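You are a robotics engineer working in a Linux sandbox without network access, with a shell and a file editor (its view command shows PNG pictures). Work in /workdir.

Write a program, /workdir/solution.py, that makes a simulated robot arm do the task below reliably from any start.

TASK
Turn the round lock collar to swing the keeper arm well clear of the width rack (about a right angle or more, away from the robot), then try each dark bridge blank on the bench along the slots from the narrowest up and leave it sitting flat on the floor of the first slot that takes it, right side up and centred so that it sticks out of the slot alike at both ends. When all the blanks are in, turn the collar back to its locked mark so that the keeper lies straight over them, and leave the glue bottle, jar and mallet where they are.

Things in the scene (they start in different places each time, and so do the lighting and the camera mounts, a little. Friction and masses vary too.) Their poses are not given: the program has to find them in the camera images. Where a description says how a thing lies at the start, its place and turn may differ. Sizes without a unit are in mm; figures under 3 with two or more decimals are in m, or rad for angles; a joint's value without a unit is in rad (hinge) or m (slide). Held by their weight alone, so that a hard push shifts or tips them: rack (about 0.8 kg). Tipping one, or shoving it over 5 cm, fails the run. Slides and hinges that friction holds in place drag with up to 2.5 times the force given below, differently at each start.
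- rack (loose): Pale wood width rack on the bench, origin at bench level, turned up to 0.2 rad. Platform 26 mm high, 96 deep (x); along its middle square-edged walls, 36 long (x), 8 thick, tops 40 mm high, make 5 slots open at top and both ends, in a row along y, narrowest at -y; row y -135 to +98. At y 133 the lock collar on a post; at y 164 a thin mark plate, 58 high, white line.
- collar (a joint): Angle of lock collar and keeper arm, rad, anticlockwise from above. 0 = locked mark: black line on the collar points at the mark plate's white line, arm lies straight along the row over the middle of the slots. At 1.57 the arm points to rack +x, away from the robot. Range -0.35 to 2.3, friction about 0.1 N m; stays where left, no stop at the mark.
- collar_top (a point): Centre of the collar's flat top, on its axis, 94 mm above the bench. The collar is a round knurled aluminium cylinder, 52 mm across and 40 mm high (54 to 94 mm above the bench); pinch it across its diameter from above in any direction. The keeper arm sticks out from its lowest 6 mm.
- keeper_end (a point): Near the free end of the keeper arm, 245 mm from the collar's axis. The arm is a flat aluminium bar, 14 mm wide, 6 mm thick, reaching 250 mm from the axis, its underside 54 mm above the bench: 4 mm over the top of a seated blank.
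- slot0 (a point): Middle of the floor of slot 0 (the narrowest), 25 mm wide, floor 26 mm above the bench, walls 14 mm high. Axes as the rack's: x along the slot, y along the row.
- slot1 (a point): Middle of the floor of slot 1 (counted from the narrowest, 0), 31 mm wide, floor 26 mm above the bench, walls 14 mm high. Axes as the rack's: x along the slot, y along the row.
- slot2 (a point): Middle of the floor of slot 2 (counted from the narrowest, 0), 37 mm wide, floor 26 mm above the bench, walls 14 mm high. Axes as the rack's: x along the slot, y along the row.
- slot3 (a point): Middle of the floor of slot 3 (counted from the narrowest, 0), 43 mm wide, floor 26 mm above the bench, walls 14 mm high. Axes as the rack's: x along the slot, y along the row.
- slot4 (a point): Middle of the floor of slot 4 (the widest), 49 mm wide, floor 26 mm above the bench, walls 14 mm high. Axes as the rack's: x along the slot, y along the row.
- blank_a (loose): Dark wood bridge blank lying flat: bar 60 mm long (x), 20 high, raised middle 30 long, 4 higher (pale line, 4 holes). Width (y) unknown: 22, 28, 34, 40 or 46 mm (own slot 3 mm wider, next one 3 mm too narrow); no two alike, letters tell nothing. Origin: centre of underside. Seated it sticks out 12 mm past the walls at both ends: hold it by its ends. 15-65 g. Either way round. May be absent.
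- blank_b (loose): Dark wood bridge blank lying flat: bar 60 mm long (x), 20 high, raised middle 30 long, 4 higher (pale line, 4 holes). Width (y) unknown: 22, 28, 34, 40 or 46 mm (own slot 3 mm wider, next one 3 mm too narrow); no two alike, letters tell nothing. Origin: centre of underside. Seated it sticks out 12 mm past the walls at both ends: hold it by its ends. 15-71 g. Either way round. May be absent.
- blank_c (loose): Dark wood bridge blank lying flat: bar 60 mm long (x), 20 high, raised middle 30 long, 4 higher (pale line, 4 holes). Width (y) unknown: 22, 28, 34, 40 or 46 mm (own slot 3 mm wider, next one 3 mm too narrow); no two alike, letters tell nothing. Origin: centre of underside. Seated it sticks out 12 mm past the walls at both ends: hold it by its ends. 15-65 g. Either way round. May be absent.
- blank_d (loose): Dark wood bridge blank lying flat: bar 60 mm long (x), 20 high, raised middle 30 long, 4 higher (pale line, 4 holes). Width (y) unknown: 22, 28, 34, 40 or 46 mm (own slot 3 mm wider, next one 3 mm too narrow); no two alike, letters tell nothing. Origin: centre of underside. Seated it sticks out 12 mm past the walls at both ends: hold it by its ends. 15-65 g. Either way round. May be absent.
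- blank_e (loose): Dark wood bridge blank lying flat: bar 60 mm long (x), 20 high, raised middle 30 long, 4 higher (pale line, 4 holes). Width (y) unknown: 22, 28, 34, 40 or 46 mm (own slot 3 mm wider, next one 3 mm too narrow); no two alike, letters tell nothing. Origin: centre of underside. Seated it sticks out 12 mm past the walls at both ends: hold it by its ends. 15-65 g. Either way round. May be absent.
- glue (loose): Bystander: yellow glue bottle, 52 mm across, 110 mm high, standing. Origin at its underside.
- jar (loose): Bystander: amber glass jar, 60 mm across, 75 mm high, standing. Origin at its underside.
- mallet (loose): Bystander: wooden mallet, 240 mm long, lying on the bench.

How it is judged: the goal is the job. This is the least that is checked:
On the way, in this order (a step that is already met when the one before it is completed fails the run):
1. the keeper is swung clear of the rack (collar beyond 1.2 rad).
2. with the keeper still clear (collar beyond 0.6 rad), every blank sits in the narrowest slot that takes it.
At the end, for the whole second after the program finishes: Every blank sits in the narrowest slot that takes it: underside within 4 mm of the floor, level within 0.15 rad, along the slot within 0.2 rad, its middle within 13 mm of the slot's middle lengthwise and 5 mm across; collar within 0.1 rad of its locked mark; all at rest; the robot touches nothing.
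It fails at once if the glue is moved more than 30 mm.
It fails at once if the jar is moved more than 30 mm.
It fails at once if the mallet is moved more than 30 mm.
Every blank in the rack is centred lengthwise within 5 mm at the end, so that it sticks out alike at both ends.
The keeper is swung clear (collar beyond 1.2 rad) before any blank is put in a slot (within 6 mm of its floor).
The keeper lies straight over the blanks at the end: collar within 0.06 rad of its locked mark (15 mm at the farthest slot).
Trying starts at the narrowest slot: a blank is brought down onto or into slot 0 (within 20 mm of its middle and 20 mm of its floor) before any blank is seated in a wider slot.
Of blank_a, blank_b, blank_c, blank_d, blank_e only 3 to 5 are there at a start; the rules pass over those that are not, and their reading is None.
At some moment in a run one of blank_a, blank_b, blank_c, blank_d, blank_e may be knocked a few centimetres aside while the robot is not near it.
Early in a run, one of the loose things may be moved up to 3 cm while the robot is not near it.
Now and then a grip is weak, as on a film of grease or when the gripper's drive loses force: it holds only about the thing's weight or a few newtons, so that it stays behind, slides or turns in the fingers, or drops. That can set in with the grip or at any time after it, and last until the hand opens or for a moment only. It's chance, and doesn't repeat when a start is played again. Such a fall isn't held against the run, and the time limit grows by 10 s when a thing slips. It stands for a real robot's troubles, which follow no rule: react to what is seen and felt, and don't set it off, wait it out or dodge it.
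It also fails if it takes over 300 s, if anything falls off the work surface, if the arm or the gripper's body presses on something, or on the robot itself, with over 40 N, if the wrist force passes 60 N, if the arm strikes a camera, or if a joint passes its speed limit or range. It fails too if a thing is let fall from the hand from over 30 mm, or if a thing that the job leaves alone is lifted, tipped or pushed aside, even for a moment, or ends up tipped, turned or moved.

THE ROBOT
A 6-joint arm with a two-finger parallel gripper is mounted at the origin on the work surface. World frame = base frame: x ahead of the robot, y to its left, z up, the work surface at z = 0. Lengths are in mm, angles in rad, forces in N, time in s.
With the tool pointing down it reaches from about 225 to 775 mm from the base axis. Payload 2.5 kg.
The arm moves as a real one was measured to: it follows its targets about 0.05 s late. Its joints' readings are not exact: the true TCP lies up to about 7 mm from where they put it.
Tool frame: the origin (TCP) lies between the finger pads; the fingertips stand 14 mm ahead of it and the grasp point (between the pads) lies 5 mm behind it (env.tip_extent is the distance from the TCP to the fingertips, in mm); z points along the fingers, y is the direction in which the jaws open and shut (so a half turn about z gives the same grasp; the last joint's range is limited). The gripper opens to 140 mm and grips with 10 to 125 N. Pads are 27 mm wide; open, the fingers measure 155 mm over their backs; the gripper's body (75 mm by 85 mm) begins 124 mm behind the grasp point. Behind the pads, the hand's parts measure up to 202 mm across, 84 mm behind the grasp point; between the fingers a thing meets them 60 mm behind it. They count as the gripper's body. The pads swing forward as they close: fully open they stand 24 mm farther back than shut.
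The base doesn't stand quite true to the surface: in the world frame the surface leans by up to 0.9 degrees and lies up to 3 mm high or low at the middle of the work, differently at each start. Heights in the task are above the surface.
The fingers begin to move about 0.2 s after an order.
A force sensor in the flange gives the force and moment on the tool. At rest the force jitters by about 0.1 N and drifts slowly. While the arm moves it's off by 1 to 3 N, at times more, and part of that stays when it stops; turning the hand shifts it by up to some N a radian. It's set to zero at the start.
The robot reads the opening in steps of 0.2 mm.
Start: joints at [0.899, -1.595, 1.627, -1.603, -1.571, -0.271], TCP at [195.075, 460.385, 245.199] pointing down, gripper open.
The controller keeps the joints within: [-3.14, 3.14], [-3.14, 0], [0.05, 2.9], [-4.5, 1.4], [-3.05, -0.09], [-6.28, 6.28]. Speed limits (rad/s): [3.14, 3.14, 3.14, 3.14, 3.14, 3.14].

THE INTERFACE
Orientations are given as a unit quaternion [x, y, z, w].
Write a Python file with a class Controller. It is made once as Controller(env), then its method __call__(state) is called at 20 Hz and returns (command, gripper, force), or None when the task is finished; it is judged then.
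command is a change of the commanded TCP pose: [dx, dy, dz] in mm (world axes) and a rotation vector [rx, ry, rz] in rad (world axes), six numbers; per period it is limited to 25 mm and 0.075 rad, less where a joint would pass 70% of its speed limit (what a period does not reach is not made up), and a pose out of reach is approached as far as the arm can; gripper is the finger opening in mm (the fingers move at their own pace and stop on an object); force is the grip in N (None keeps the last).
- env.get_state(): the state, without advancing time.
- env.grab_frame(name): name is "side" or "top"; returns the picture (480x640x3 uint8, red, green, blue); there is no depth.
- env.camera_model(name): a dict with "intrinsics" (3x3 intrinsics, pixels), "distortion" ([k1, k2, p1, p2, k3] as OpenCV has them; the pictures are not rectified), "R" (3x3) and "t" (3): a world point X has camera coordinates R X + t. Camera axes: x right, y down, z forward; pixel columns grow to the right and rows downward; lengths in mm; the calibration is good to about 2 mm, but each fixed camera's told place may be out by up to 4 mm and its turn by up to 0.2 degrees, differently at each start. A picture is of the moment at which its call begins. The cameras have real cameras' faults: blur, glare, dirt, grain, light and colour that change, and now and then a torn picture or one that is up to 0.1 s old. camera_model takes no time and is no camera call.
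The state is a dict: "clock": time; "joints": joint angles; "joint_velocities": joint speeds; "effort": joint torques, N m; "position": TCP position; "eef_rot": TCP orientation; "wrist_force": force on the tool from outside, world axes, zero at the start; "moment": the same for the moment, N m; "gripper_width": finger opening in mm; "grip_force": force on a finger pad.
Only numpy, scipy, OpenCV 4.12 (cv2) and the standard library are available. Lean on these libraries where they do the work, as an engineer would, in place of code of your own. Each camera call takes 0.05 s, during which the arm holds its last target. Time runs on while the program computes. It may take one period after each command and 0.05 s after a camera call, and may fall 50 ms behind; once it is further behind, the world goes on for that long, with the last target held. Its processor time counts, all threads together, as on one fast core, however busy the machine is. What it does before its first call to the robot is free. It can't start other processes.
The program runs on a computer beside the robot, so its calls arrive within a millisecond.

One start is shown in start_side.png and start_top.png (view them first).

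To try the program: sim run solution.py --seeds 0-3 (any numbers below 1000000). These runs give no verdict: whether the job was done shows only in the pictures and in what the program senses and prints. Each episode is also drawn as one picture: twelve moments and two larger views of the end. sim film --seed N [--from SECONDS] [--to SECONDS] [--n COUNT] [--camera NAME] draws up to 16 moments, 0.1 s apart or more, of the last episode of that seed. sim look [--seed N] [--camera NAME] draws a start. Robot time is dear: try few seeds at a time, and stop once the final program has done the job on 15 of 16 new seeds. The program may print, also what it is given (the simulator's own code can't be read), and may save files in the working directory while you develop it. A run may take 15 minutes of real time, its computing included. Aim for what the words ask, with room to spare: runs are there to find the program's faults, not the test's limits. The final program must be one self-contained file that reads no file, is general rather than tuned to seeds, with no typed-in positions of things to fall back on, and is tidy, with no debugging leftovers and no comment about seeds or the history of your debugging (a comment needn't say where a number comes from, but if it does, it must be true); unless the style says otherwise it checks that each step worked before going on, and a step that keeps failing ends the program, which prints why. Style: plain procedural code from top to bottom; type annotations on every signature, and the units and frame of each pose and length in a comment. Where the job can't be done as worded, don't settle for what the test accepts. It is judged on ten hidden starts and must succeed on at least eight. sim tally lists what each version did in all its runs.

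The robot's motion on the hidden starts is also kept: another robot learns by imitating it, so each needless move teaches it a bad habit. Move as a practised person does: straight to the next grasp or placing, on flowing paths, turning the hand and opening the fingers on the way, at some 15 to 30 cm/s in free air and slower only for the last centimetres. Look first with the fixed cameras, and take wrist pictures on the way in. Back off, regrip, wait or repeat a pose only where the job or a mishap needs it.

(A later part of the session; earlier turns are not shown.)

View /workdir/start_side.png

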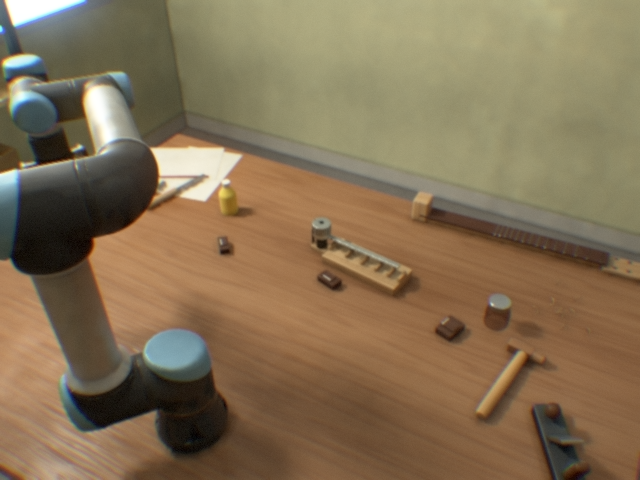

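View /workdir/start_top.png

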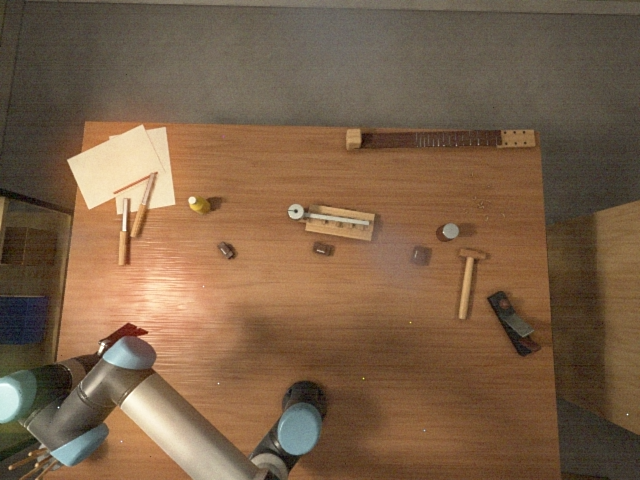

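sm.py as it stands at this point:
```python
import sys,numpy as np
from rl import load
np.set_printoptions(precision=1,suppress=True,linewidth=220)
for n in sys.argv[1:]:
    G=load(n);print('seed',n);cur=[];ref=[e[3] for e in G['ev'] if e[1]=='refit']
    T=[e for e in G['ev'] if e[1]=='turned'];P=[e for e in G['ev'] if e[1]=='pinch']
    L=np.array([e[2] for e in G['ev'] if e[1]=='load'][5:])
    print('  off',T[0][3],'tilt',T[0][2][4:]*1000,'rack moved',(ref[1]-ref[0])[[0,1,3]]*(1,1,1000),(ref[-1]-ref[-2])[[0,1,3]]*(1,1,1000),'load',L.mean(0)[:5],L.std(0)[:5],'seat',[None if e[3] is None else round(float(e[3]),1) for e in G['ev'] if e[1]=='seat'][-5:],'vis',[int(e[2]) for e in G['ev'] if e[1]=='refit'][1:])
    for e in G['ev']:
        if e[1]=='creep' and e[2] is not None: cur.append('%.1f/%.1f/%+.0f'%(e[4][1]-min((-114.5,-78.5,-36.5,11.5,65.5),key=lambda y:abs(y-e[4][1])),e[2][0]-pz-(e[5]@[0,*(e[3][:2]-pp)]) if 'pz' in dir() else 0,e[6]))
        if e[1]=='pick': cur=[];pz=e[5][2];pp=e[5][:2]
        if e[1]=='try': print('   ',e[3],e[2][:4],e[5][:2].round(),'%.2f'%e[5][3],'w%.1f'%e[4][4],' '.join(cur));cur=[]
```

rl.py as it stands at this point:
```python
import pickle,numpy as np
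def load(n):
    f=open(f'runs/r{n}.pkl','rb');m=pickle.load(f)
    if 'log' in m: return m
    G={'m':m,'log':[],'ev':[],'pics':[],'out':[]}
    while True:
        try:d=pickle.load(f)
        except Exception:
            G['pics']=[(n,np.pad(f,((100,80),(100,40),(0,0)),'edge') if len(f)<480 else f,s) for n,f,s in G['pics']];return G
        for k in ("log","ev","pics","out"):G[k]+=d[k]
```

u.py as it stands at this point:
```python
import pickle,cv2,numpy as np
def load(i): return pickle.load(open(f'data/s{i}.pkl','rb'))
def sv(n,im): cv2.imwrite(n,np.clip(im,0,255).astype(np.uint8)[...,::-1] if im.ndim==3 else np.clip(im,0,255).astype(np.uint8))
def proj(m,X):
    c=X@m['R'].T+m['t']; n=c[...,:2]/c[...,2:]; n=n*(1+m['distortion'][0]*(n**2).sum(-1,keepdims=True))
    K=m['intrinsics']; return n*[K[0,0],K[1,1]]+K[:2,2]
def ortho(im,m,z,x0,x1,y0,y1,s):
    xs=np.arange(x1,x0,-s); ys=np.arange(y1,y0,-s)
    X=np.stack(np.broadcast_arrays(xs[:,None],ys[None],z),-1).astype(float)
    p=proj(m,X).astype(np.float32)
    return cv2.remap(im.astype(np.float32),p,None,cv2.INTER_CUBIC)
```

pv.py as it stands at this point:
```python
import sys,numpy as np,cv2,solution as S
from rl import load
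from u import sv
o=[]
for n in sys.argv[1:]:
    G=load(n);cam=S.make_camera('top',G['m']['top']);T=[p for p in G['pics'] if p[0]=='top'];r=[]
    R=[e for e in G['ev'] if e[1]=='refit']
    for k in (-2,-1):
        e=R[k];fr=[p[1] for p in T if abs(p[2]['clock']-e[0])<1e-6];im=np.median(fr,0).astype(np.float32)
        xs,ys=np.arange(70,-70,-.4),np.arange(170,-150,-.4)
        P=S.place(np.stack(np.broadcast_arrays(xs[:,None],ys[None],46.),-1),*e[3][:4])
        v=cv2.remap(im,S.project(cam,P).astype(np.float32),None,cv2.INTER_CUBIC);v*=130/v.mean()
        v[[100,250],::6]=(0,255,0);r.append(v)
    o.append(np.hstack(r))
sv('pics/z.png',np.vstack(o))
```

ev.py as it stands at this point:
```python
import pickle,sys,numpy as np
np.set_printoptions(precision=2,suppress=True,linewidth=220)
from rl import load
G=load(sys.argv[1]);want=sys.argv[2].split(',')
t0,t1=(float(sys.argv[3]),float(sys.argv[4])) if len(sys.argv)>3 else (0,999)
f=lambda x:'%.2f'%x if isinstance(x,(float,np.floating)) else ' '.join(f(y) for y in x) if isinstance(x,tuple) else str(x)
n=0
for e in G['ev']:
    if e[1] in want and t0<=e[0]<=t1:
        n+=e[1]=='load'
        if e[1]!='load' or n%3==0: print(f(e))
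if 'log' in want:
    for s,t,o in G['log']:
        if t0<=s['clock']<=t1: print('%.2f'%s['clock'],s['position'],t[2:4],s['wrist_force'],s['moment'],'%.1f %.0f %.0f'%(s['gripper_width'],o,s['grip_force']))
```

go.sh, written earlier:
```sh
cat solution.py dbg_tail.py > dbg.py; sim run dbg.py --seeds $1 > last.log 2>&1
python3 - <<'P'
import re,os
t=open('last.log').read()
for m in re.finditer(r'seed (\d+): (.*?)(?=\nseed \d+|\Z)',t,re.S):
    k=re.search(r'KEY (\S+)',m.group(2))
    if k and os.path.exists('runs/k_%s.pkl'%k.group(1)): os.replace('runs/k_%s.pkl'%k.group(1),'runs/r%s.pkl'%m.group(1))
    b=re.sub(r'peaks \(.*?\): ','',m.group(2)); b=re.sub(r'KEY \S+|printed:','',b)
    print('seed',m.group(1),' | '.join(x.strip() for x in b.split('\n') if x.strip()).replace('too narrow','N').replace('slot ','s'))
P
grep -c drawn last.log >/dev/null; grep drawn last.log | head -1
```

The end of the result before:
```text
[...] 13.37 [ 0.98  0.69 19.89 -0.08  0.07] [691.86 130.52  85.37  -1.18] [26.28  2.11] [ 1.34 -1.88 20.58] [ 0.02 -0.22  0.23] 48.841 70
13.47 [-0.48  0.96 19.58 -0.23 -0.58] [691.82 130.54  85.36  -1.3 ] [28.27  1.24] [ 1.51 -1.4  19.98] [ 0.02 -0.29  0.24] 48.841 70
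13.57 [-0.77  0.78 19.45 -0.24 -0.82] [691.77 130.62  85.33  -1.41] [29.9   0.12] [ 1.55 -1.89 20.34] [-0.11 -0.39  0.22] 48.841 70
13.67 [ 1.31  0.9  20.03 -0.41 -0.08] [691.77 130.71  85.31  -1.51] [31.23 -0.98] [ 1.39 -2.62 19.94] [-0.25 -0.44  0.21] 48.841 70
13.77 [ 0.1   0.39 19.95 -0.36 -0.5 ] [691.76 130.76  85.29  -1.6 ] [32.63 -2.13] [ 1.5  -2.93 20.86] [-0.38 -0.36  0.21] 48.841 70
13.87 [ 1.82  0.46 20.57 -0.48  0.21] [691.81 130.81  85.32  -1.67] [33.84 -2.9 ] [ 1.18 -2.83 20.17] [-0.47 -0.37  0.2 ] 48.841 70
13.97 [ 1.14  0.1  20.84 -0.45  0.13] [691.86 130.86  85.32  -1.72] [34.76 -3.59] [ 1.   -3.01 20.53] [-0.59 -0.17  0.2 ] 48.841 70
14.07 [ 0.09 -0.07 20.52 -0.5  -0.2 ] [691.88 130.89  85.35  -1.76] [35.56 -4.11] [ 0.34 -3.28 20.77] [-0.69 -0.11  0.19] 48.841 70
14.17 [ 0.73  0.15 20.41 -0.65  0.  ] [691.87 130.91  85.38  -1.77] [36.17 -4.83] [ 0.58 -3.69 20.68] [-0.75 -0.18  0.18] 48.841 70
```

```bash
cd /workdir; rm -f runs/*; bash go.sh 5,7,10-15; python3 sm.py 5 7 10 11 12 13 14 15
```

```text
seed 5 ran (64.12 s, 0.87 s of it while the program computed) | {'wrist_N': 21.08, 'joint_speed': 0.4} | 0.0 5 blanks on the bench | 15.6 s0: seated | 22.8 s1: seated | 28.4 s2: seated | 35.9 s3: seated | 41.9 s4: slipped | 56.0 s4: seated | 62.7 done: slots [0, 1, 2, 3, 4] filled, collar at -0.002 rad
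seed 7 ran (45.63 s, 1.77 s of it while the program computed) | {'wrist_N': 21.46, 'joint_speed': 0.39} | 0.0 4 blanks on the bench | 15.5 s0: seated | 22.3 s1: slipped | 36.7 s1: seated | 40.1 the blank in s0 is not where it should be | 40.4 the blank was not picked up | 42.3 stopped: a blank is not to be found lying right side up
seed 10 ran (46.16 s, 0.71 s of it while the program computed) | {'wrist_N': 20.89, 'joint_speed': 0.39} | 0.0 3 blanks on the bench | 13.8 s0: N | 14.9 s1: N | 17.0 s2: seated | 21.8 s0: N | 23.4 s1: N | 25.8 s3: seated | 28.7 the blank has been moved | 34.1 s0: N | 35.2 s1: N | 38.1 s4: seated | 44.7 done: slots [2, 3, 4] filled, collar at -0.001 rad
seed 11 ran (50.1 s, 1.05 s of it while the program computed) | {'wrist_N': 22.81, 'joint_speed': 0.4} | 0.0 5 blanks on the bench | 15.4 s0: seated | 22.7 s1: seated | 27.6 s2: seated | 27.9 the blank has been moved | 34.9 s3: seated | 42.0 s4: seated | 48.6 stopped: the rack's edges are not to be seen
seed 12 ran (24.52 s, 2.27 s of it while the program computed) | {'wrist_N': 20.9, 'joint_speed': 0.4} | 0.0 4 blanks on the bench | 15.4 s0: seated | 17.8 the blank in s0 is not where it should be | 18.1 the blank was not picked up | 20.4 stopped: a blank is not to be found lying right side up
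seed 13 ran (40.88 s, 0.63 s of it while the program computed) | {'wrist_N': 20.77, 'joint_speed': 0.4} | 0.0 3 blanks on the bench | 16.0 s0: seated | 21.7 s1: N | 24.2 s2: seated | 29.4 s1: N | 30.7 s3: N | 32.8 s4: seated | 39.4 done: slots [0, 2, 4] filled, collar at -0.003 rad
seed 14 ran (42.2 s, 0.7 s of it while the program computed) | {'wrist_N': 21.79, 'joint_speed': 0.41} | 0.0 3 blanks on the bench | 16.4 s0: seated | 22.8 s1: N | 25.0 s2: seated | 31.4 s1: N | 34.0 s3: seated | 40.8 done: slots [0, 2, 3] filled, collar at -0.011 rad
seed 15 ran (38.32 s, 0.62 s of it while the program computed) | {'wrist_N': 21.06, 'joint_speed': 0.4} | 0.0 3 blanks on the bench | 16.3 s0: seated | 23.9 s1: seated | 30.0 s2: seated | 36.9 done: slots [0, 1, 2] filled, collar at -0.001 rad
seed 5 drawn, picture: /workdir/pics/film_56_5.png
seed 5
  off [ 4.5 -2.5] tilt [ 19.7 -23.8] rack moved [-0.1  0.1 -1.6] [-0.1  0.1  1.3] load [-0.3 -0.4 18.6 -0.3 -0.3] [2.4 1.4 2.9 0.5 0.7] seat [-1.7, -1.0, -1.0, -1.1, -1.4] vis [1, 1, 1, 1, 1, 1, 0, 1]
    0 seat [535. -68.] -1.18 w20.6 0.0/40.3/+12 -2.2/26.9/-3
    1 seat [ 353. -310.] 0.66 w26.9 -0.0/40.2/-18 2.2/26.7/+3
    2 seat [ 471. -133.] 0.30 w32.6 0.0/26.3/+8
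    3 seat [430. 323.] -0.24 w39.1 0.0/38.1/+22 -2.2/24.5/-12
    4 slip [481.  44.] 0.36 w44.3 
    4 seat [703.  55.] -0.13 w44.2 0.0/14.1/+28 -2.2/0.3/-2
seed 7
  off [ 5.3 -1.4] tilt [ 14.6 -29.9] rack moved [-0.  -0.1  0.2] [-0. -0. -0.] load [ 0.2 -1.2 19.1 -0.5 -0.6] [1.5 1.8 1.7 0.4 0.5] seat [0.3, 0.3, 0.2, 0.1, 0.2] vis [1, 1, 1, 0, 1, 1, 1, 1, 1]
    0 seat [ 409. -256.] -0.88 w19.0 0.0/29.9/-2
    1 slip [506. 174.] -0.16 w27.6 0.0/39.5/+17
    1 seat [669. -80.] -0.13 w27.4 0.0/0.2/-0
seed 10
  off [ 3.7 -1.3] tilt [27.1 -4.6] rack moved [ 0.3 -0.6  1.3] [-0.4  0.3 -0.1] load [-0.3 -0.3 18.7 -0.4  0.2] [1.7 1.1 2.7 0.4 0.6] seat [-0.5, -0.5, -0.4, -0.3, 2.1] vis [1, 1, 1, 1]
    0 too  [550.  78.] 0.66 w32.8 -0.0/40.1/-2
    1 too  [550.  78.] 0.66 w32.8 0.0/40.1/+8
    2 seat [550.  78.] 0.66 w32.8 0.0/26.1/-2
    0 too  [ 511. -276.] 0.74 w40.0 -0.0/39.3/+2
    1 too  [ 511. -276.] 0.74 w40.0 -0.0/39.2/+0
    3 seat [ 511. -276.] 0.74 w40.0 0.0/25.0/+1
    0 too  [416. 372.] 0.24 w43.8 -0.0/39.3/-10
    1 too  [416. 372.] 0.24 w43.8 -0.0/44.7/+25
    4 seat [416. 372.] 0.24 w43.8 -0.0/38.7/+27 -2.2/24.9/-11
seed 11
  off [ 9.  -2.3] tilt [ 19.6 -14.2] rack moved [ 0.  -0.6  1.5] [-0.1  0.2  3.6] load [-0.4 -0.8 19.  -0.5 -0.2] [1.7 2.2 2.3 0.4 0.4] seat [1.6, 0.9, 1.6, 1.0, 1.5] vis [1, 1, 1, 1, 1, 1]
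    0 seat [432. -26.] -0.47 w22.2 -0.0/42.1/+8 -2.2/28.2/-3
    1 seat [415. 192.] 0.06 w25.7 0.0/40.9/+18 -2.2/27.0/-4
    2 seat [ 434. -184.] -0.43 w29.6 -0.0/26.8/-3
    3 seat [ 463. -348.] -1.63 w37.5 0.0/26.7/-16
    4 seat [424. 378.] -0.10 w42.0 -0.0/30.9/+21
seed 12
  off [ 3.2 -1.9] tilt [ -2.  -15.9] rack moved [-0.5  0.2 -4.4] [ 0.1 -0.1 -0.6] load [-0.  -0.3 19.2 -1.  -0.3] [1.4 1.3 1.3 0.4 0.7] seat [inf] vis [1, 1, 1, 1, 1, 1]
    0 seat [443.  64.] -1.57 w20.7 0.0/40.8/+9 -2.2/28.5/-10
seed 13
  off [ 1.9 -3.8] tilt [22.9 -1.2] rack moved [-0.  -0.   1.2] [0.1 0.1 1.2] load [-0.2 -0.2 18.8 -0.5  0.3] [1.8 0.9 2.7 0.3 0.7] seat [0.8, 0.8, 0.6, 0.2, 0.2] vis [1, 1, 1, 1]
    0 seat [ 409. -292.] -0.52 w19.5 -0.0/25.5/-5
    1 too  [463. 161.] -0.10 w33.1 -0.0/38.6/+14
    2 seat [463. 161.] -0.10 w33.1 -0.0/38.7/+22 -2.2/24.8/-8
    1 too  [ 493. -140.] 0.74 w45.4 -0.0/40.1/+1
    3 too  [ 493. -140.] 0.74 w45.4 -0.0/40.3/+17
    4 seat [ 493. -140.] 0.74 w45.4 -0.0/26.4/+3
seed 14
  off [ 7.1 -4.3] tilt [14.5 -8.4] rack moved [-0.   0.4 -1.3] [-0.  -0.2  2.1] load [-0.1 -0.7 18.6 -0.5 -0.5] [2.4 1.8 2.9 0.5 0.7] seat [0.6, 0.6, 0.4, -0.0, 0.9] vis [1, 1, 1, 1]
    0 seat [521. 363.] 1.40 w20.0 -0.0/42.2/+12 -2.2/28.4/+6
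    1 too  [ 355. -345.] 0.76 w33.7 0.0/42.8/+19
    2 seat [ 355. -345.] 0.76 w33.7 -0.0/42.7/+14 -2.2/29.1/+13
    1 too  [353. 238.] 1.09 w37.3 -0.0/40.7/+14
    3 seat [353. 238.] 1.09 w37.3 -0.0/40.8/+19 -2.2/27.0/+11
seed 15
  off [ 4.9 -4.3] tilt [ 15.7 -28.3] rack moved [-0.2  0.   1. ] [-0.1 -0.2  1.9] load [-0.2 -0.6 18.7 -0.4 -0.2] [1.8 1.6 2.7 0.5 0.6] seat [-0.6, -0.5, -0.9, -0.8, -0.5] vis [1, 1, 1, 1]
    0 seat [ 580. -302.] -0.84 w15.6 0.0/40.7/-19 2.2/40.5/-18 4.4/26.8/-8
    1 seat [424. 383.] 0.74 w26.8 0.0/40.8/+12 -2.2/27.1/+2
    2 seat [ 467. -163.] -1.34 w32.3 -0.0/27.6/-1
```

```bash
cd /workdir; cat > pv.py <<'E'
import sys,numpy as np,cv2,solution as S
from rl import load
from u import sv
o=[]
for a in sys.argv[1:]:
    n,k=a.split(':');G=load(n);cam=S.make_camera('top',G['m']['top']);T=[p for p in G['pics'] if p[0]=='top']
    e=[e for e in G['ev'] if e[1]=='refit'][int(k)];fr=[p[1] for p in T if abs(p[2]['clock']-e[0])<1e-6][:3];im=np.median(fr,0).astype(np.float32);print(a,e)
    xs,ys=np.arange(90,-90,-.6),np.arange(190,-170,-.6)
    P=S.place(np.stack(np.broadcast_arrays(xs[:,None],ys[None],46.),-1),*e[3][:4])
    v=cv2.remap(im,S.project(cam,P).astype(np.float32),None,cv2.INTER_CUBIC);v*=130/v.mean()
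    v[[100,200],::6]=(0,255,0);o.append(v)
o+=[o[0]*0]*2
sv('pics/z.png',np.vstack([np.hstack(o[i:i+3]) for i in range(0,len(o)-2,3)]))
E
python3 pv.py 12:2 12:3 7:3 7:5 7:6 11:-1 5:6 5:7 10:-1; python3 ev.py 7 seat,refit;  python3 ev.py 12 seat,refit
```

View /workdir/pics/z.png

```text
12:2 (17.5667, 'refit', True, array([ 6.25304666e+02,  1.00761242e+02,  0.00000000e+00, -1.31443367e-01]))
12:3 (20.3667, 'refit', True, array([ 6.25465319e+02,  1.00876040e+02,  0.00000000e+00, -1.28928864e-01]))
7:3 (25.875, 'refit', True, array([ 6.73786868e+02, -4.24332975e-01,  0.00000000e+00, -1.10424557e-01]))
7:5 (39.8417, 'refit', True, array([ 6.73825071e+02, -3.78021148e-01,  0.00000000e+00, -1.10125870e-01]))
7:6 (42.2917, 'refit', True, array([ 6.73846225e+02, -3.81139929e-01,  0.00000000e+00, -1.09950423e-01]))
11:-1 (48.65, 'refit', True, array([ 5.60075943e+02, -1.19026959e+02,  0.00000000e+00, -1.80678139e-01]))
5:6 (45.15, 'refit', True, array([ 6.95812288e+02, -6.60921357e+00,  0.00000000e+00, -9.37010978e-02]))
5:7 (53.1667, 'refit', False, array([ 6.95812288e+02, -6.60921357e+00,  0.00000000e+00, -9.37010978e-02]))
10:-1 (44.7083, 'refit', True, array([ 6.80526060e+02, -1.06575254e+02,  0.00000000e+00, -1.46864709e-01]))
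0.00 refit True [673.89  -0.34   0.    -0.11]
12.03 refit True [673.88  -0.42   0.    -0.11]
18.02 refit True [673.84  -0.41   0.    -0.11]
18.27 seat 0 0.47
25.88 refit True [673.79  -0.42   0.    -0.11]
25.88 seat 0 0.72
34.24 refit False [673.79  -0.42   0.    -0.11]
34.49 seat 0 None
39.84 refit True [673.83  -0.38   0.    -0.11]
40.09 seat 0 -4.01
40.09 seat 1 0.27
42.29 refit True [673.85  -0.38   0.    -0.11]
42.29 seat 1 0.25
42.29 refit True [673.82  -0.38   0.    -0.11]
42.29 seat 1 0.22
42.29 refit True [673.85  -0.37   0.    -0.11]
42.29 seat 1 0.14
42.29 refit True [673.84  -0.39   0.    -0.11]
42.29 seat 1 0.22
0.00 refit True [625.92 100.53   0.    -0.13]
11.47 refit True [625.44 100.77   0.    -0.13]
17.57 refit True [625.3  100.76   0.    -0.13]
17.82 seat 0 inf
20.37 refit True [625.47 100.88   0.    -0.13]
20.37 refit True [625.47 100.81   0.    -0.13]
20.37 refit True [625.45 100.9    0.    -0.13]
20.37 refit True [625.53 100.84   0.    -0.13]
```

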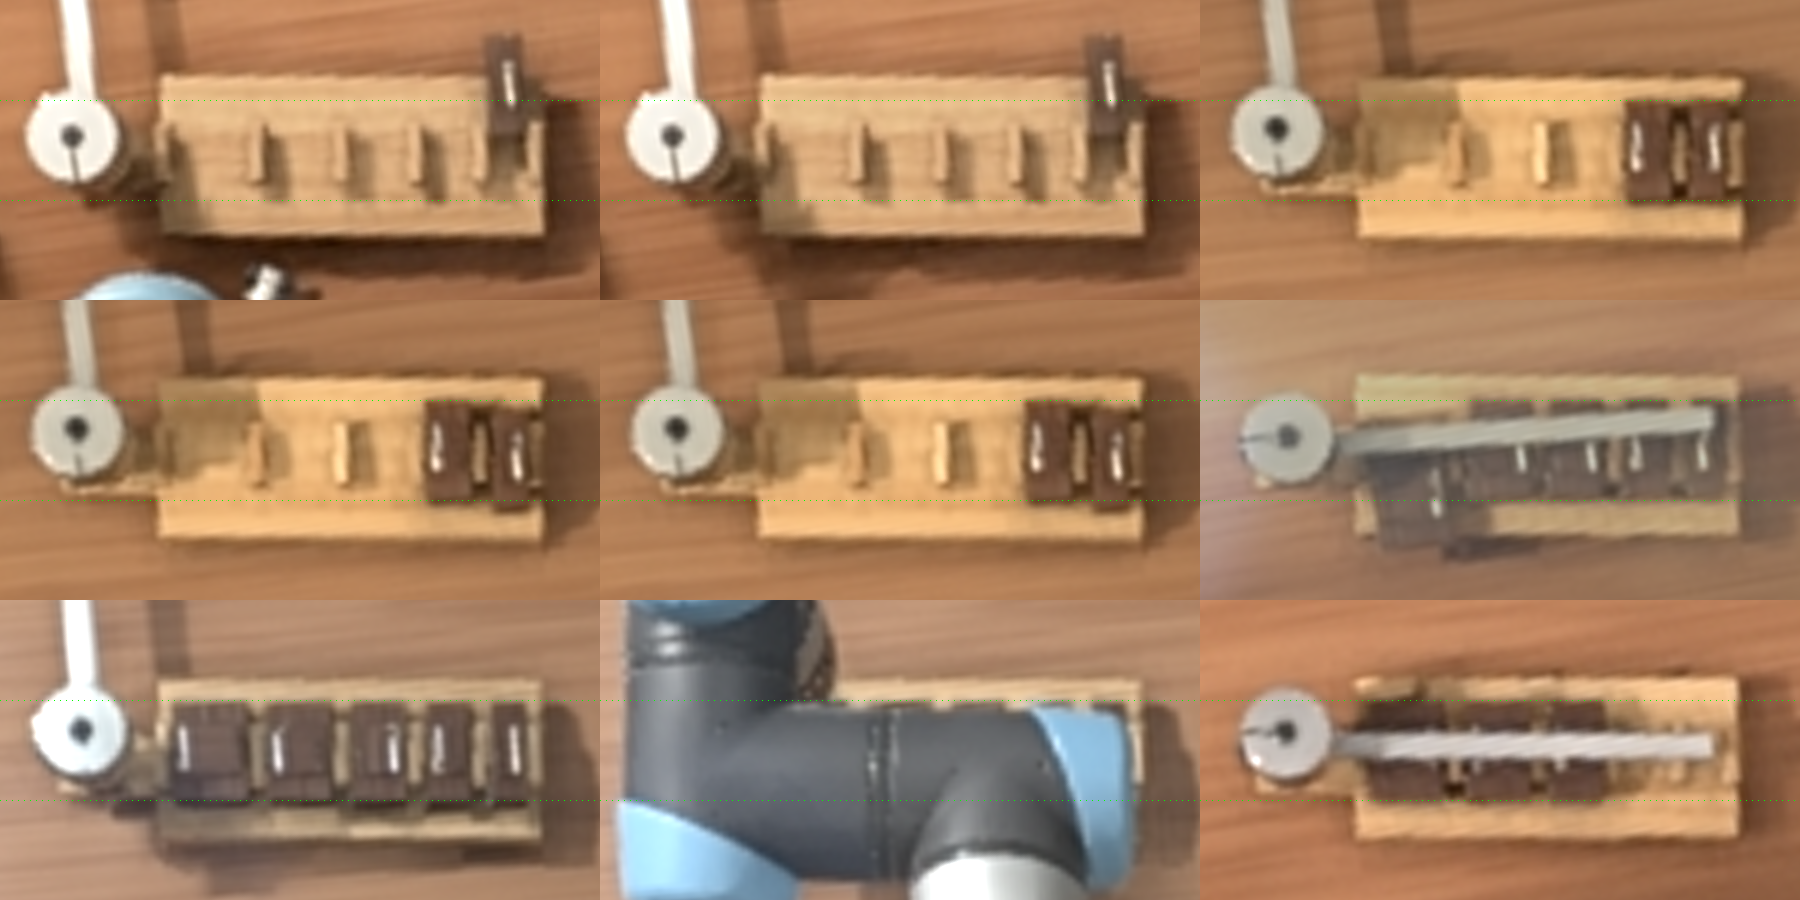

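```bash
cd /workdir; python3 ev.py 11 log 40.3 42.3 | cut -c1-110; echo; python3 ev.py 5 log 40.1 41.9 | awk 'NR%2' | cut -c1-110; echo; python3 ev.py 7 log 20.3 22.3 | awk 'NR%2'| cut -c1-110; sim film --seed 11 --from 41 --to 44 --n 4 --camera side; python3 - <<'E'
from rl import load
import numpy as np,cv2
from u import sv
o=[]
for n,t in ((11,49),(5,50),(7,30)):
    G=load(n);p=[p for p in G['pics'] if p[0]=='side' and p[2]['clock']<t][-1];print(p[2]['clock'])
    o.append(cv2.resize(p[1][170:330,260:460],None,fx=3,fy=3,interpolation=cv2.INTER_CUBIC))
sv('pics/z.png',np.hstack(o))
E
```

View /workdir/pics/z.png

```text
40.30 [566.09 -15.58 128.65] [126.68  -0.18] [ 1.15 -0.58 -0.25] [-0.14 -0.07 -0.  ] 59.4 44 11
40.35 [569.2  -24.03 128.01] [123.34  -0.18] [ 0.89 -0.9   0.85] [-0.16 -0.07  0.  ] 59.4 44 11
40.40 [571.74 -30.89 126.2 ] [117.47  -0.18] [ 0.74 -0.55  0.41] [-0.16 -0.06  0.  ] 59.4 44 11
40.45 [573.81 -36.38 122.59] [108.94  -0.18] [ 0.37 -0.25  0.52] [-0.07 -0.04  0.  ] 59.4 44 11
40.50 [575.64 -41.24 116.51] [100.45  -0.18] [1.03 0.08 1.  ] [-0.03 -0.03 -0.  ] 59.4 44 11
40.55 [577.19 -45.79 108.46] [93.13 -0.18] [-7.82  2.15 15.31] [1.01 2.63 0.25] 57.7 44 47
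40.60 [578.71 -49.71 100.53] [87.03 -0.18] [-3.31  2.23 15.  ] [1.16 1.36 0.16] 57.7 44 48
40.65 [579.73 -53.04  92.92] [82.22 -0.18] [ 0.54 -0.22 -1.74] [-0.12 -0.   -0.  ] 57.7 44 47
40.70 [580.35 -55.49  86.46] [76.98 -0.18] [ 0.47 -0.38 -0.92] [-0.08 -0.02 -0.01] 57.7 44 47
40.75 [580.94 -57.04  81.31] [72.3  -0.18] [ 0.73 -0.84 -0.34] [-0.16 -0.07 -0.  ] 57.7 44 47
40.80 [581.09 -57.31  76.32] [68.78 -0.18] [-0.07 -0.71 -0.75] [-0.05 -0.02 -0.  ] 57.7 44 47
40.85 [581.01 -57.2   71.86] [66.45 -0.18] [ 0.5  -0.04 -1.08] [-0.01 -0.   -0.01] 57.7 44 47
40.90 [580.92 -57.12  68.36] [65.22 -0.18] [ 0.27 -0.1  -0.35] [-0.02 -0.01 -0.  ] 57.7 44 47
40.95 [580.97 -57.1   66.16] [64.52 -0.18] [ 0.51 -0.   -0.43] [-0.02 -0.03  0.  ] 57.7 44 47
41.00 [580.96 -57.1   64.9 ] [63.82 -0.18] [ 0.24 -0.15 -0.26] [-0.03 -0.01 -0.01] 57.7 44 47
41.05 [581.02 -57.11  64.21] [63.12 -0.18] [ 0.53 -0.01  0.05] [-0.03 -0.02 -0.01] 57.7 44 47
41.10 [581.08 -57.13  63.61] [62.42 -0.18] [ 0.55 -0.31  0.16] [-0.03 -0.02 -0.  ] 57.7 44 47
41.15 [581.09 -57.13  62.94] [61.72 -0.18] [ 0.55 -0.46 -0.01] [-0.02 -0.02 -0.  ] 57.7 44 47
41.20 [581.1  -57.13  62.26] [61.02 -0.18] [ 0.62 -0.31 -0.2 ] [-0.02 -0.02 -0.01] 57.7 44 47
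41.25 [581.1  -57.12  61.56] [60.32 -0.18] [ 0.48 -0.32 -0.3 ] [-0.02 -0.02 -0.  ] 57.7 44 47
41.30 [581.1  -57.13  60.87] [59.62 -0.18] [ 0.36 -0.52 -0.15] [-0.03 -0.02 -0.01] 57.7 44 47
41.35 [581.1  -57.12  60.16] [58.92 -0.18] [ 0.32 -0.35 -0.11] [-0.02 -0.01 -0.02] 57.7 44 47
41.40 [581.09 -57.13  59.47] [58.22 -0.18] [ 0.54 -0.28 -0.33] [-0.02 -0.02 -0.  ] 57.7 44 47
41.45 [581.1  -57.13  58.77] [57.52 -0.18] [ 0.55 -0.2  -0.18] [-0.03 -0.02 -0.01] 57.7 44 47
41.50 [581.1  -57.12  58.06] [56.82 -0.18] [ 0.26 -0.12 -0.  ] [-0.03 -0.02 -0.  ] 57.7 44 47
41.55 [581.1  -57.13  57.37] [56.12 -0.18] [ 0.17  0.17 -0.28] [-0.02 -0.01 -0.01] 57.7 44 47
41.60 [581.1  -57.12  56.66] [55.42 -0.18] [ 0.44 -0.29 -0.13] [-0.03 -0.02 -0.01] 57.7 44 47
41.65 [581.1  -57.12  55.96] [54.72 -0.18] [ 0.3  -0.38 -0.28] [-0.03 -0.02 -0.  ] 57.7 44 47
41.70 [581.1  -57.13  55.27] [54.02 -0.18] [ 0.19 -0.44 -0.31] [-0.03 -0.02 -0.01] 57.7 44 47
41.75 [581.1  -57.12  54.56] [53.32 -0.18] [ 0.27 -0.48 -0.12] [-0.02 -0.01 -0.02] 57.7 44 47
41.80 [581.1  -57.13  53.87] [52.62 -0.18] [ 0.13 -0.31 -0.34] [-0.02 -0.01 -0.01] 57.7 44 47
41.85 [581.1  -57.13  53.17] [51.92 -0.18] [ 0.15 -0.15 -0.18] [-0.02 -0.02 -0.  ] 57.7 44 47
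41.90 [581.1  -57.13  52.47] [51.22 -0.18] [ 0.31 -0.22 -0.2 ] [-0.02 -0.01 -0.01] 57.7 44 47
41.95 [581.09 -57.13  51.76] [50.52 -0.18] [ 0.33 -0.4  -0.08] [-0.02 -0.01  0.  ] 57.7 44 47
42.00 [581.13 -57.13  51.1 ] [50.52 -0.18] [-0.54  0.47  3.49] [0.17 0.2  0.02] 57.7 44 48
42.05 [581.22 -57.12  50.8 ] [50.52 -0.18] [-2.41  0.61  7.92] [0.36 0.83 0.06] 57.7 80 48
42.10 [581.26 -57.15  50.84] [50.52 -0.18] [-2.09  0.5   6.73] [0.27 0.73 0.05] 57.7 80 48
42.15 [581.26 -57.15  50.86] [50.52 -0.18] [-2.04  0.4   6.31] [0.25 0.7  0.04] 57.7 80 48
42.20 [581.27 -57.16  50.87] [50.52 -0.18] [-1.89  0.25  6.06] [0.25 0.68 0.05] 57.7 80 48
42.25 [581.27 -57.15  50.88] [50.52 -0.18] [-2.01  0.4   6.09] [0.24 0.68 0.05] 57.7 80 48
42.30 [581.2  -57.14  50.67] [50.52 -0.18] [ 0.19 -0.18  0.5 ] [-0.02  0.01 -0.  ] 67.6 80 0

40.10 [706.22  56.11  68.03] [67.02 -0.09] [-0.49 -0.89 -0.78] [-0.07  0.04  0.02] 59.4 44 11
40.20 [706.34  56.11  66.79] [65.62 -0.09] [-0.48 -0.63 -0.15] [-0.07  0.03  0.01] 59.4 44 11
40.30 [706.37  56.1   65.46] [64.22 -0.09] [-0.78 -0.71 -0.16] [-0.06  0.04  0.01] 59.4 44 11
40.40 [706.36  56.11  64.07] [62.82 -0.09] [-0.8  -1.03  0.17] [-0.07  0.05  0.01] 59.4 44 11
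40.50 [706.37  56.1   62.67] [61.42 -0.09] [-0.3  -0.75  0.02] [-0.08  0.02  0.01] 59.4 44 11
40.60 [706.37  56.1   61.27] [60.02 -0.09] [-0.34 -0.62 -0.24] [-0.06  0.02  0.02] 59.4 44 11
40.70 [706.36  56.09  59.86] [58.62 -0.09] [-0.34 -0.14  0.16] [-0.05  0.03  0.01] 59.4 44 11
40.80 [706.36  56.11  58.47] [57.22 -0.09] [-0.54 -0.68  0.1 ] [-0.06  0.03  0.01] 59.4 44 11
40.90 [706.37  56.1   57.08] [55.82 -0.09] [-0.9  -0.48  0.26] [-0.06  0.05  0.  ] 59.4 44 11
41.00 [706.36  56.1   55.66] [54.42 -0.09] [-0.49 -0.82 -0.05] [-0.07  0.03  0.02] 59.4 44 11
41.10 [706.36  56.1   54.26] [53.02 -0.09] [-0.54 -0.48  0.16] [-0.06  0.02  0.02] 59.4 44 11
41.20 [706.35  56.1   52.85] [51.62 -0.09] [-0.34 -0.47  0.09] [-0.06  0.02  0.02] 59.4 44 11
41.30 [706.37  56.1   51.48] [50.22 -0.09] [-0.29 -0.64 -0.2 ] [-0.06  0.02  0.02] 59.4 44 11
41.40 [706.37  56.09  50.08] [48.82 -0.09] [-1.51 -0.37  1.33] [-0.06  0.38  0.01] 59.4 44 11
41.50 [706.35  56.1   48.77] [47.42 -0.09] [-1.39 -0.37  1.49] [-0.03  0.35  0.  ] 59.4 44 11
41.60 [706.35  56.12  47.38] [46.02 -0.09] [-1.41 -0.6   1.11] [-0.03  0.33  0.01] 59.4 44 11
41.70 [706.36  56.12  45.99] [44.62 -0.09] [-1.81 -0.7   1.3 ] [-0.03  0.35  0.  ] 59.4 44 11
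41.80 [706.36  56.11  44.59] [43.22 -0.09] [-1.45 -0.78  1.43] [-0.05  0.36 -0.  ] 59.4 44 11
41.90 [706.33  56.12  43.32] [43.22 -0.09] [-1.1  -0.38  1.  ] [-0.04  0.18  0.  ] 59.4 80 11

20.32 [670.55 -79.87  66.76] [65.5  -0.11] [-0.45  0.52 -0.18] [-0.01 -0.02  0.  ] 58.3 44 40
20.43 [670.55 -79.86  65.38] [64.1  -0.11] [-0.46  0.63 -0.08] [-0.01  0.01 -0.  ] 58.3 44 40
20.52 [670.55 -79.88  63.98] [62.7  -0.11] [-0.64  0.48  0.1 ] [-0.01 -0.01 -0.  ] 58.3 44 40
20.62 [670.69 -80.08  63.3 ] [63.77 -0.11] [-3.76 -0.16  9.71] [-0.02  1.19  0.06] 58.3 44 41
20.73 [670.48 -79.92  64.04] [65.41 -0.11] [-0.7   0.7  -0.47] [0.01 0.01 0.01] 58.6 44 30
20.82 [670.55 -81.5   65.37] [63.79 -0.11] [-0.19  0.53  0.55] [-0.07 -0.01 -0.  ] 59.9 44 4
20.93 [670.32 -82.13  63.74] [62.39 -0.11] [-0.6   0.61 -0.27] [-0.01 -0.    0.01] 59.9 44 4
21.02 [670.3  -82.07  62.27] [60.99 -0.11] [-0.49  0.71 -0.05] [-0.    0.    0.01] 59.9 44 4
21.12 [670.31 -82.05  60.88] [59.59 -0.11] [-0.47  0.52 -0.07] [-0.02  0.    0.01] 59.9 44 4
21.23 [670.3  -82.05  59.46] [58.19 -0.11] [-0.38  0.49  0.14] [-0.01  0.01  0.  ] 59.9 44 4
21.32 [670.3  -82.06  58.08] [56.79 -0.11] [-0.43  0.64  0.05] [-0.01  0.    0.  ] 59.9 44 4
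21.43 [670.3  -82.05  56.67] [55.39 -0.11] [-0.43  0.54  0.12] [ 0. -0.  0.] 59.9 44 4
21.52 [670.31 -82.06  55.28] [53.99 -0.11] [-0.33  0.4  -0.07] [ 0.   -0.01 -0.  ] 59.9 44 4
21.62 [670.29 -82.05  53.87] [52.59 -0.11] [-0.42  0.74 -0.5 ] [-0.01 -0.   -0.  ] 59.9 44 4
21.73 [670.3  -82.06  52.47] [51.19 -0.11] [-0.25  0.12 -0.07] [-0.01 -0.01 -0.  ] 59.9 44 4
21.82 [670.31 -82.05  51.08] [49.79 -0.11] [-0.14  0.36  0.22] [-0.01 -0.02 -0.  ] 59.9 44 4
21.93 [670.3  -82.04  49.7 ] [48.39 -0.11] [-0.51  0.59  0.56] [ 0.01  0.12 -0.  ] 59.9 44 4
22.02 [670.29 -82.06  48.31] [46.99 -0.11] [-0.93  0.66  0.76] [0.01 0.14 0.  ] 59.9 44 4
22.12 [670.29 -82.06  46.92] [45.59 -0.11] [-0.84  0.36  0.21] [-0.    0.14  0.  ] 59.9 44 4
22.23 [670.29 -82.06  45.51] [44.19 -0.11] [-1.08  1.01  0.67] [0.01 0.16 0.  ] 59.9 44 4
picture: /workdir/pics/part_0_11.png
37.55
45.15
25.875
```

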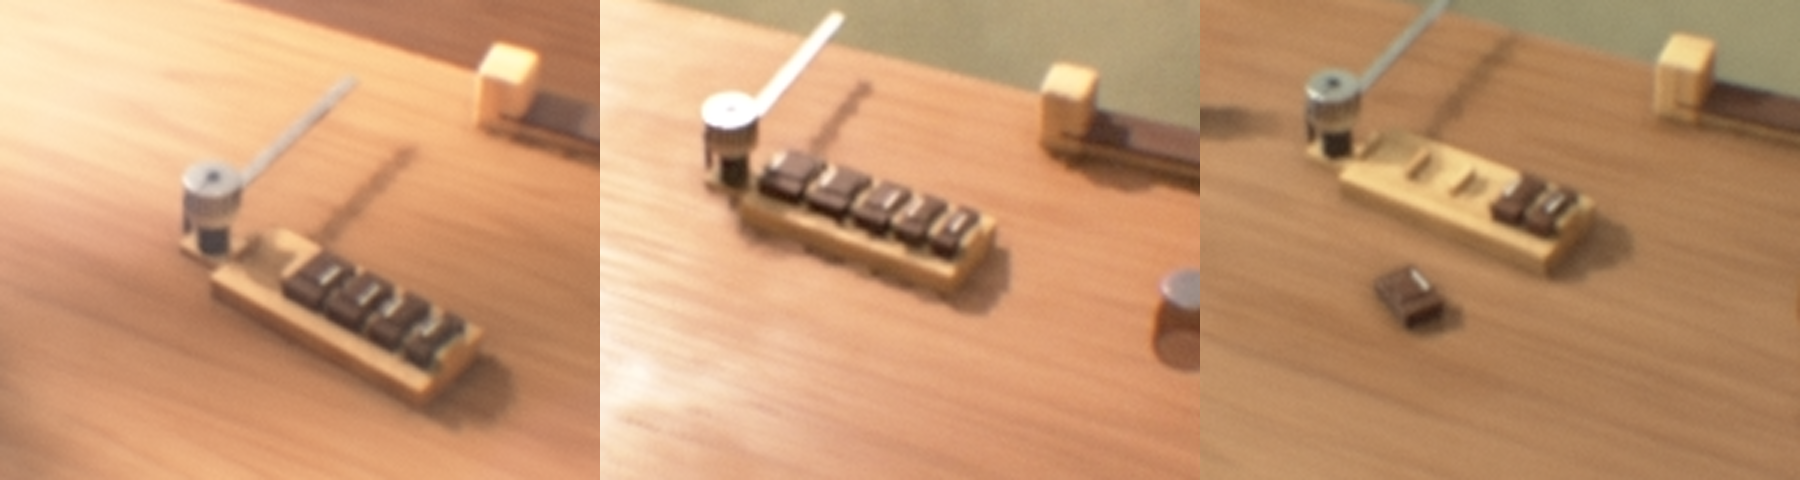

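```bash
cd /workdir; cat > sf.py <<'E'
from rl import load
import numpy as np,glob
R=[]
for f in sorted(glob.glob('runs/r*.pkl')):
    G=load(f[6:-4]);T=np.array([s['clock'] for s,_,_ in G['log']]);W=np.array([np.r_[s['wrist_force'],s['moment']] for s,_,_ in G['log']]);Z=np.array([s['position'][2] for s,_,_ in G['log']])
    for e in G['ev']:
        if e[1]=='in' and e[2]=='creep_down': t0=e[0]
        if e[1]=='creep':
            i,j=np.searchsorted(T,[t0-1e-6,e[0]-1e-6]);w=W[i:j-(2 if e[2] else 0)];best=(0,0,0,0)
            for k in range(6,len(w)):
                d=w[k-2:k+1]-np.median(w[max(k-8,0):k-2],0);s=(d[:,2]+3*np.hypot(d[:,3],d[:,4])).min()
                if s>best[0]: best=(s,d[:,2].min(),Z[i+k]-Z[j],k)
            R.append((*np.round(best,2).tolist(),f,round(e[0],1),e[2] is not None))
R.sort(reverse=True);print(len(R));print(*R[:14],sep='\n')
E
python3 sf.py
```

```text
64
(2.5, 0.28, 10.79, 8.0, 'runs/r11.pkl', 22.7, True)
(2.29, 1.21, 4.88, 29.0, 'runs/r5.pkl', 41.9, False)
(1.52, 0.18, 10.5, 7.0, 'runs/r15.pkl', 16.3, True)
(0.96, 0.57, 4.19, 24.0, 'runs/r7.pkl', 22.3, False)
(0.87, 0.27, 12.6, 9.0, 'runs/r11.pkl', 27.6, True)
(0.57, 0.52, 1.32, 6.0, 'runs/r10.pkl', 13.7, True)
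(0.51, 0.45, 7.29, 6.0, 'runs/r13.pkl', 29.3, True)
(0.49, 0.47, 2.27, 6.0, 'runs/r10.pkl', 34.0, True)
(0.48, 0.47, 12.7, 7.0, 'runs/r10.pkl', 17.0, True)
(0.43, 0.29, 14.37, 7.0, 'runs/r5.pkl', 28.4, True)
(0.41, 0.36, 22.75, 33.0, 'runs/r5.pkl', 53.1, False)
(0.41, 0.35, 4.68, 15.0, 'runs/r5.pkl', 35.9, True)
(0.38, 0.37, 13.84, 9.0, 'runs/r13.pkl', 16.0, True)
(0.38, 0.3, 11.33, 6.0, 'runs/r11.pkl', 15.4, True)
```

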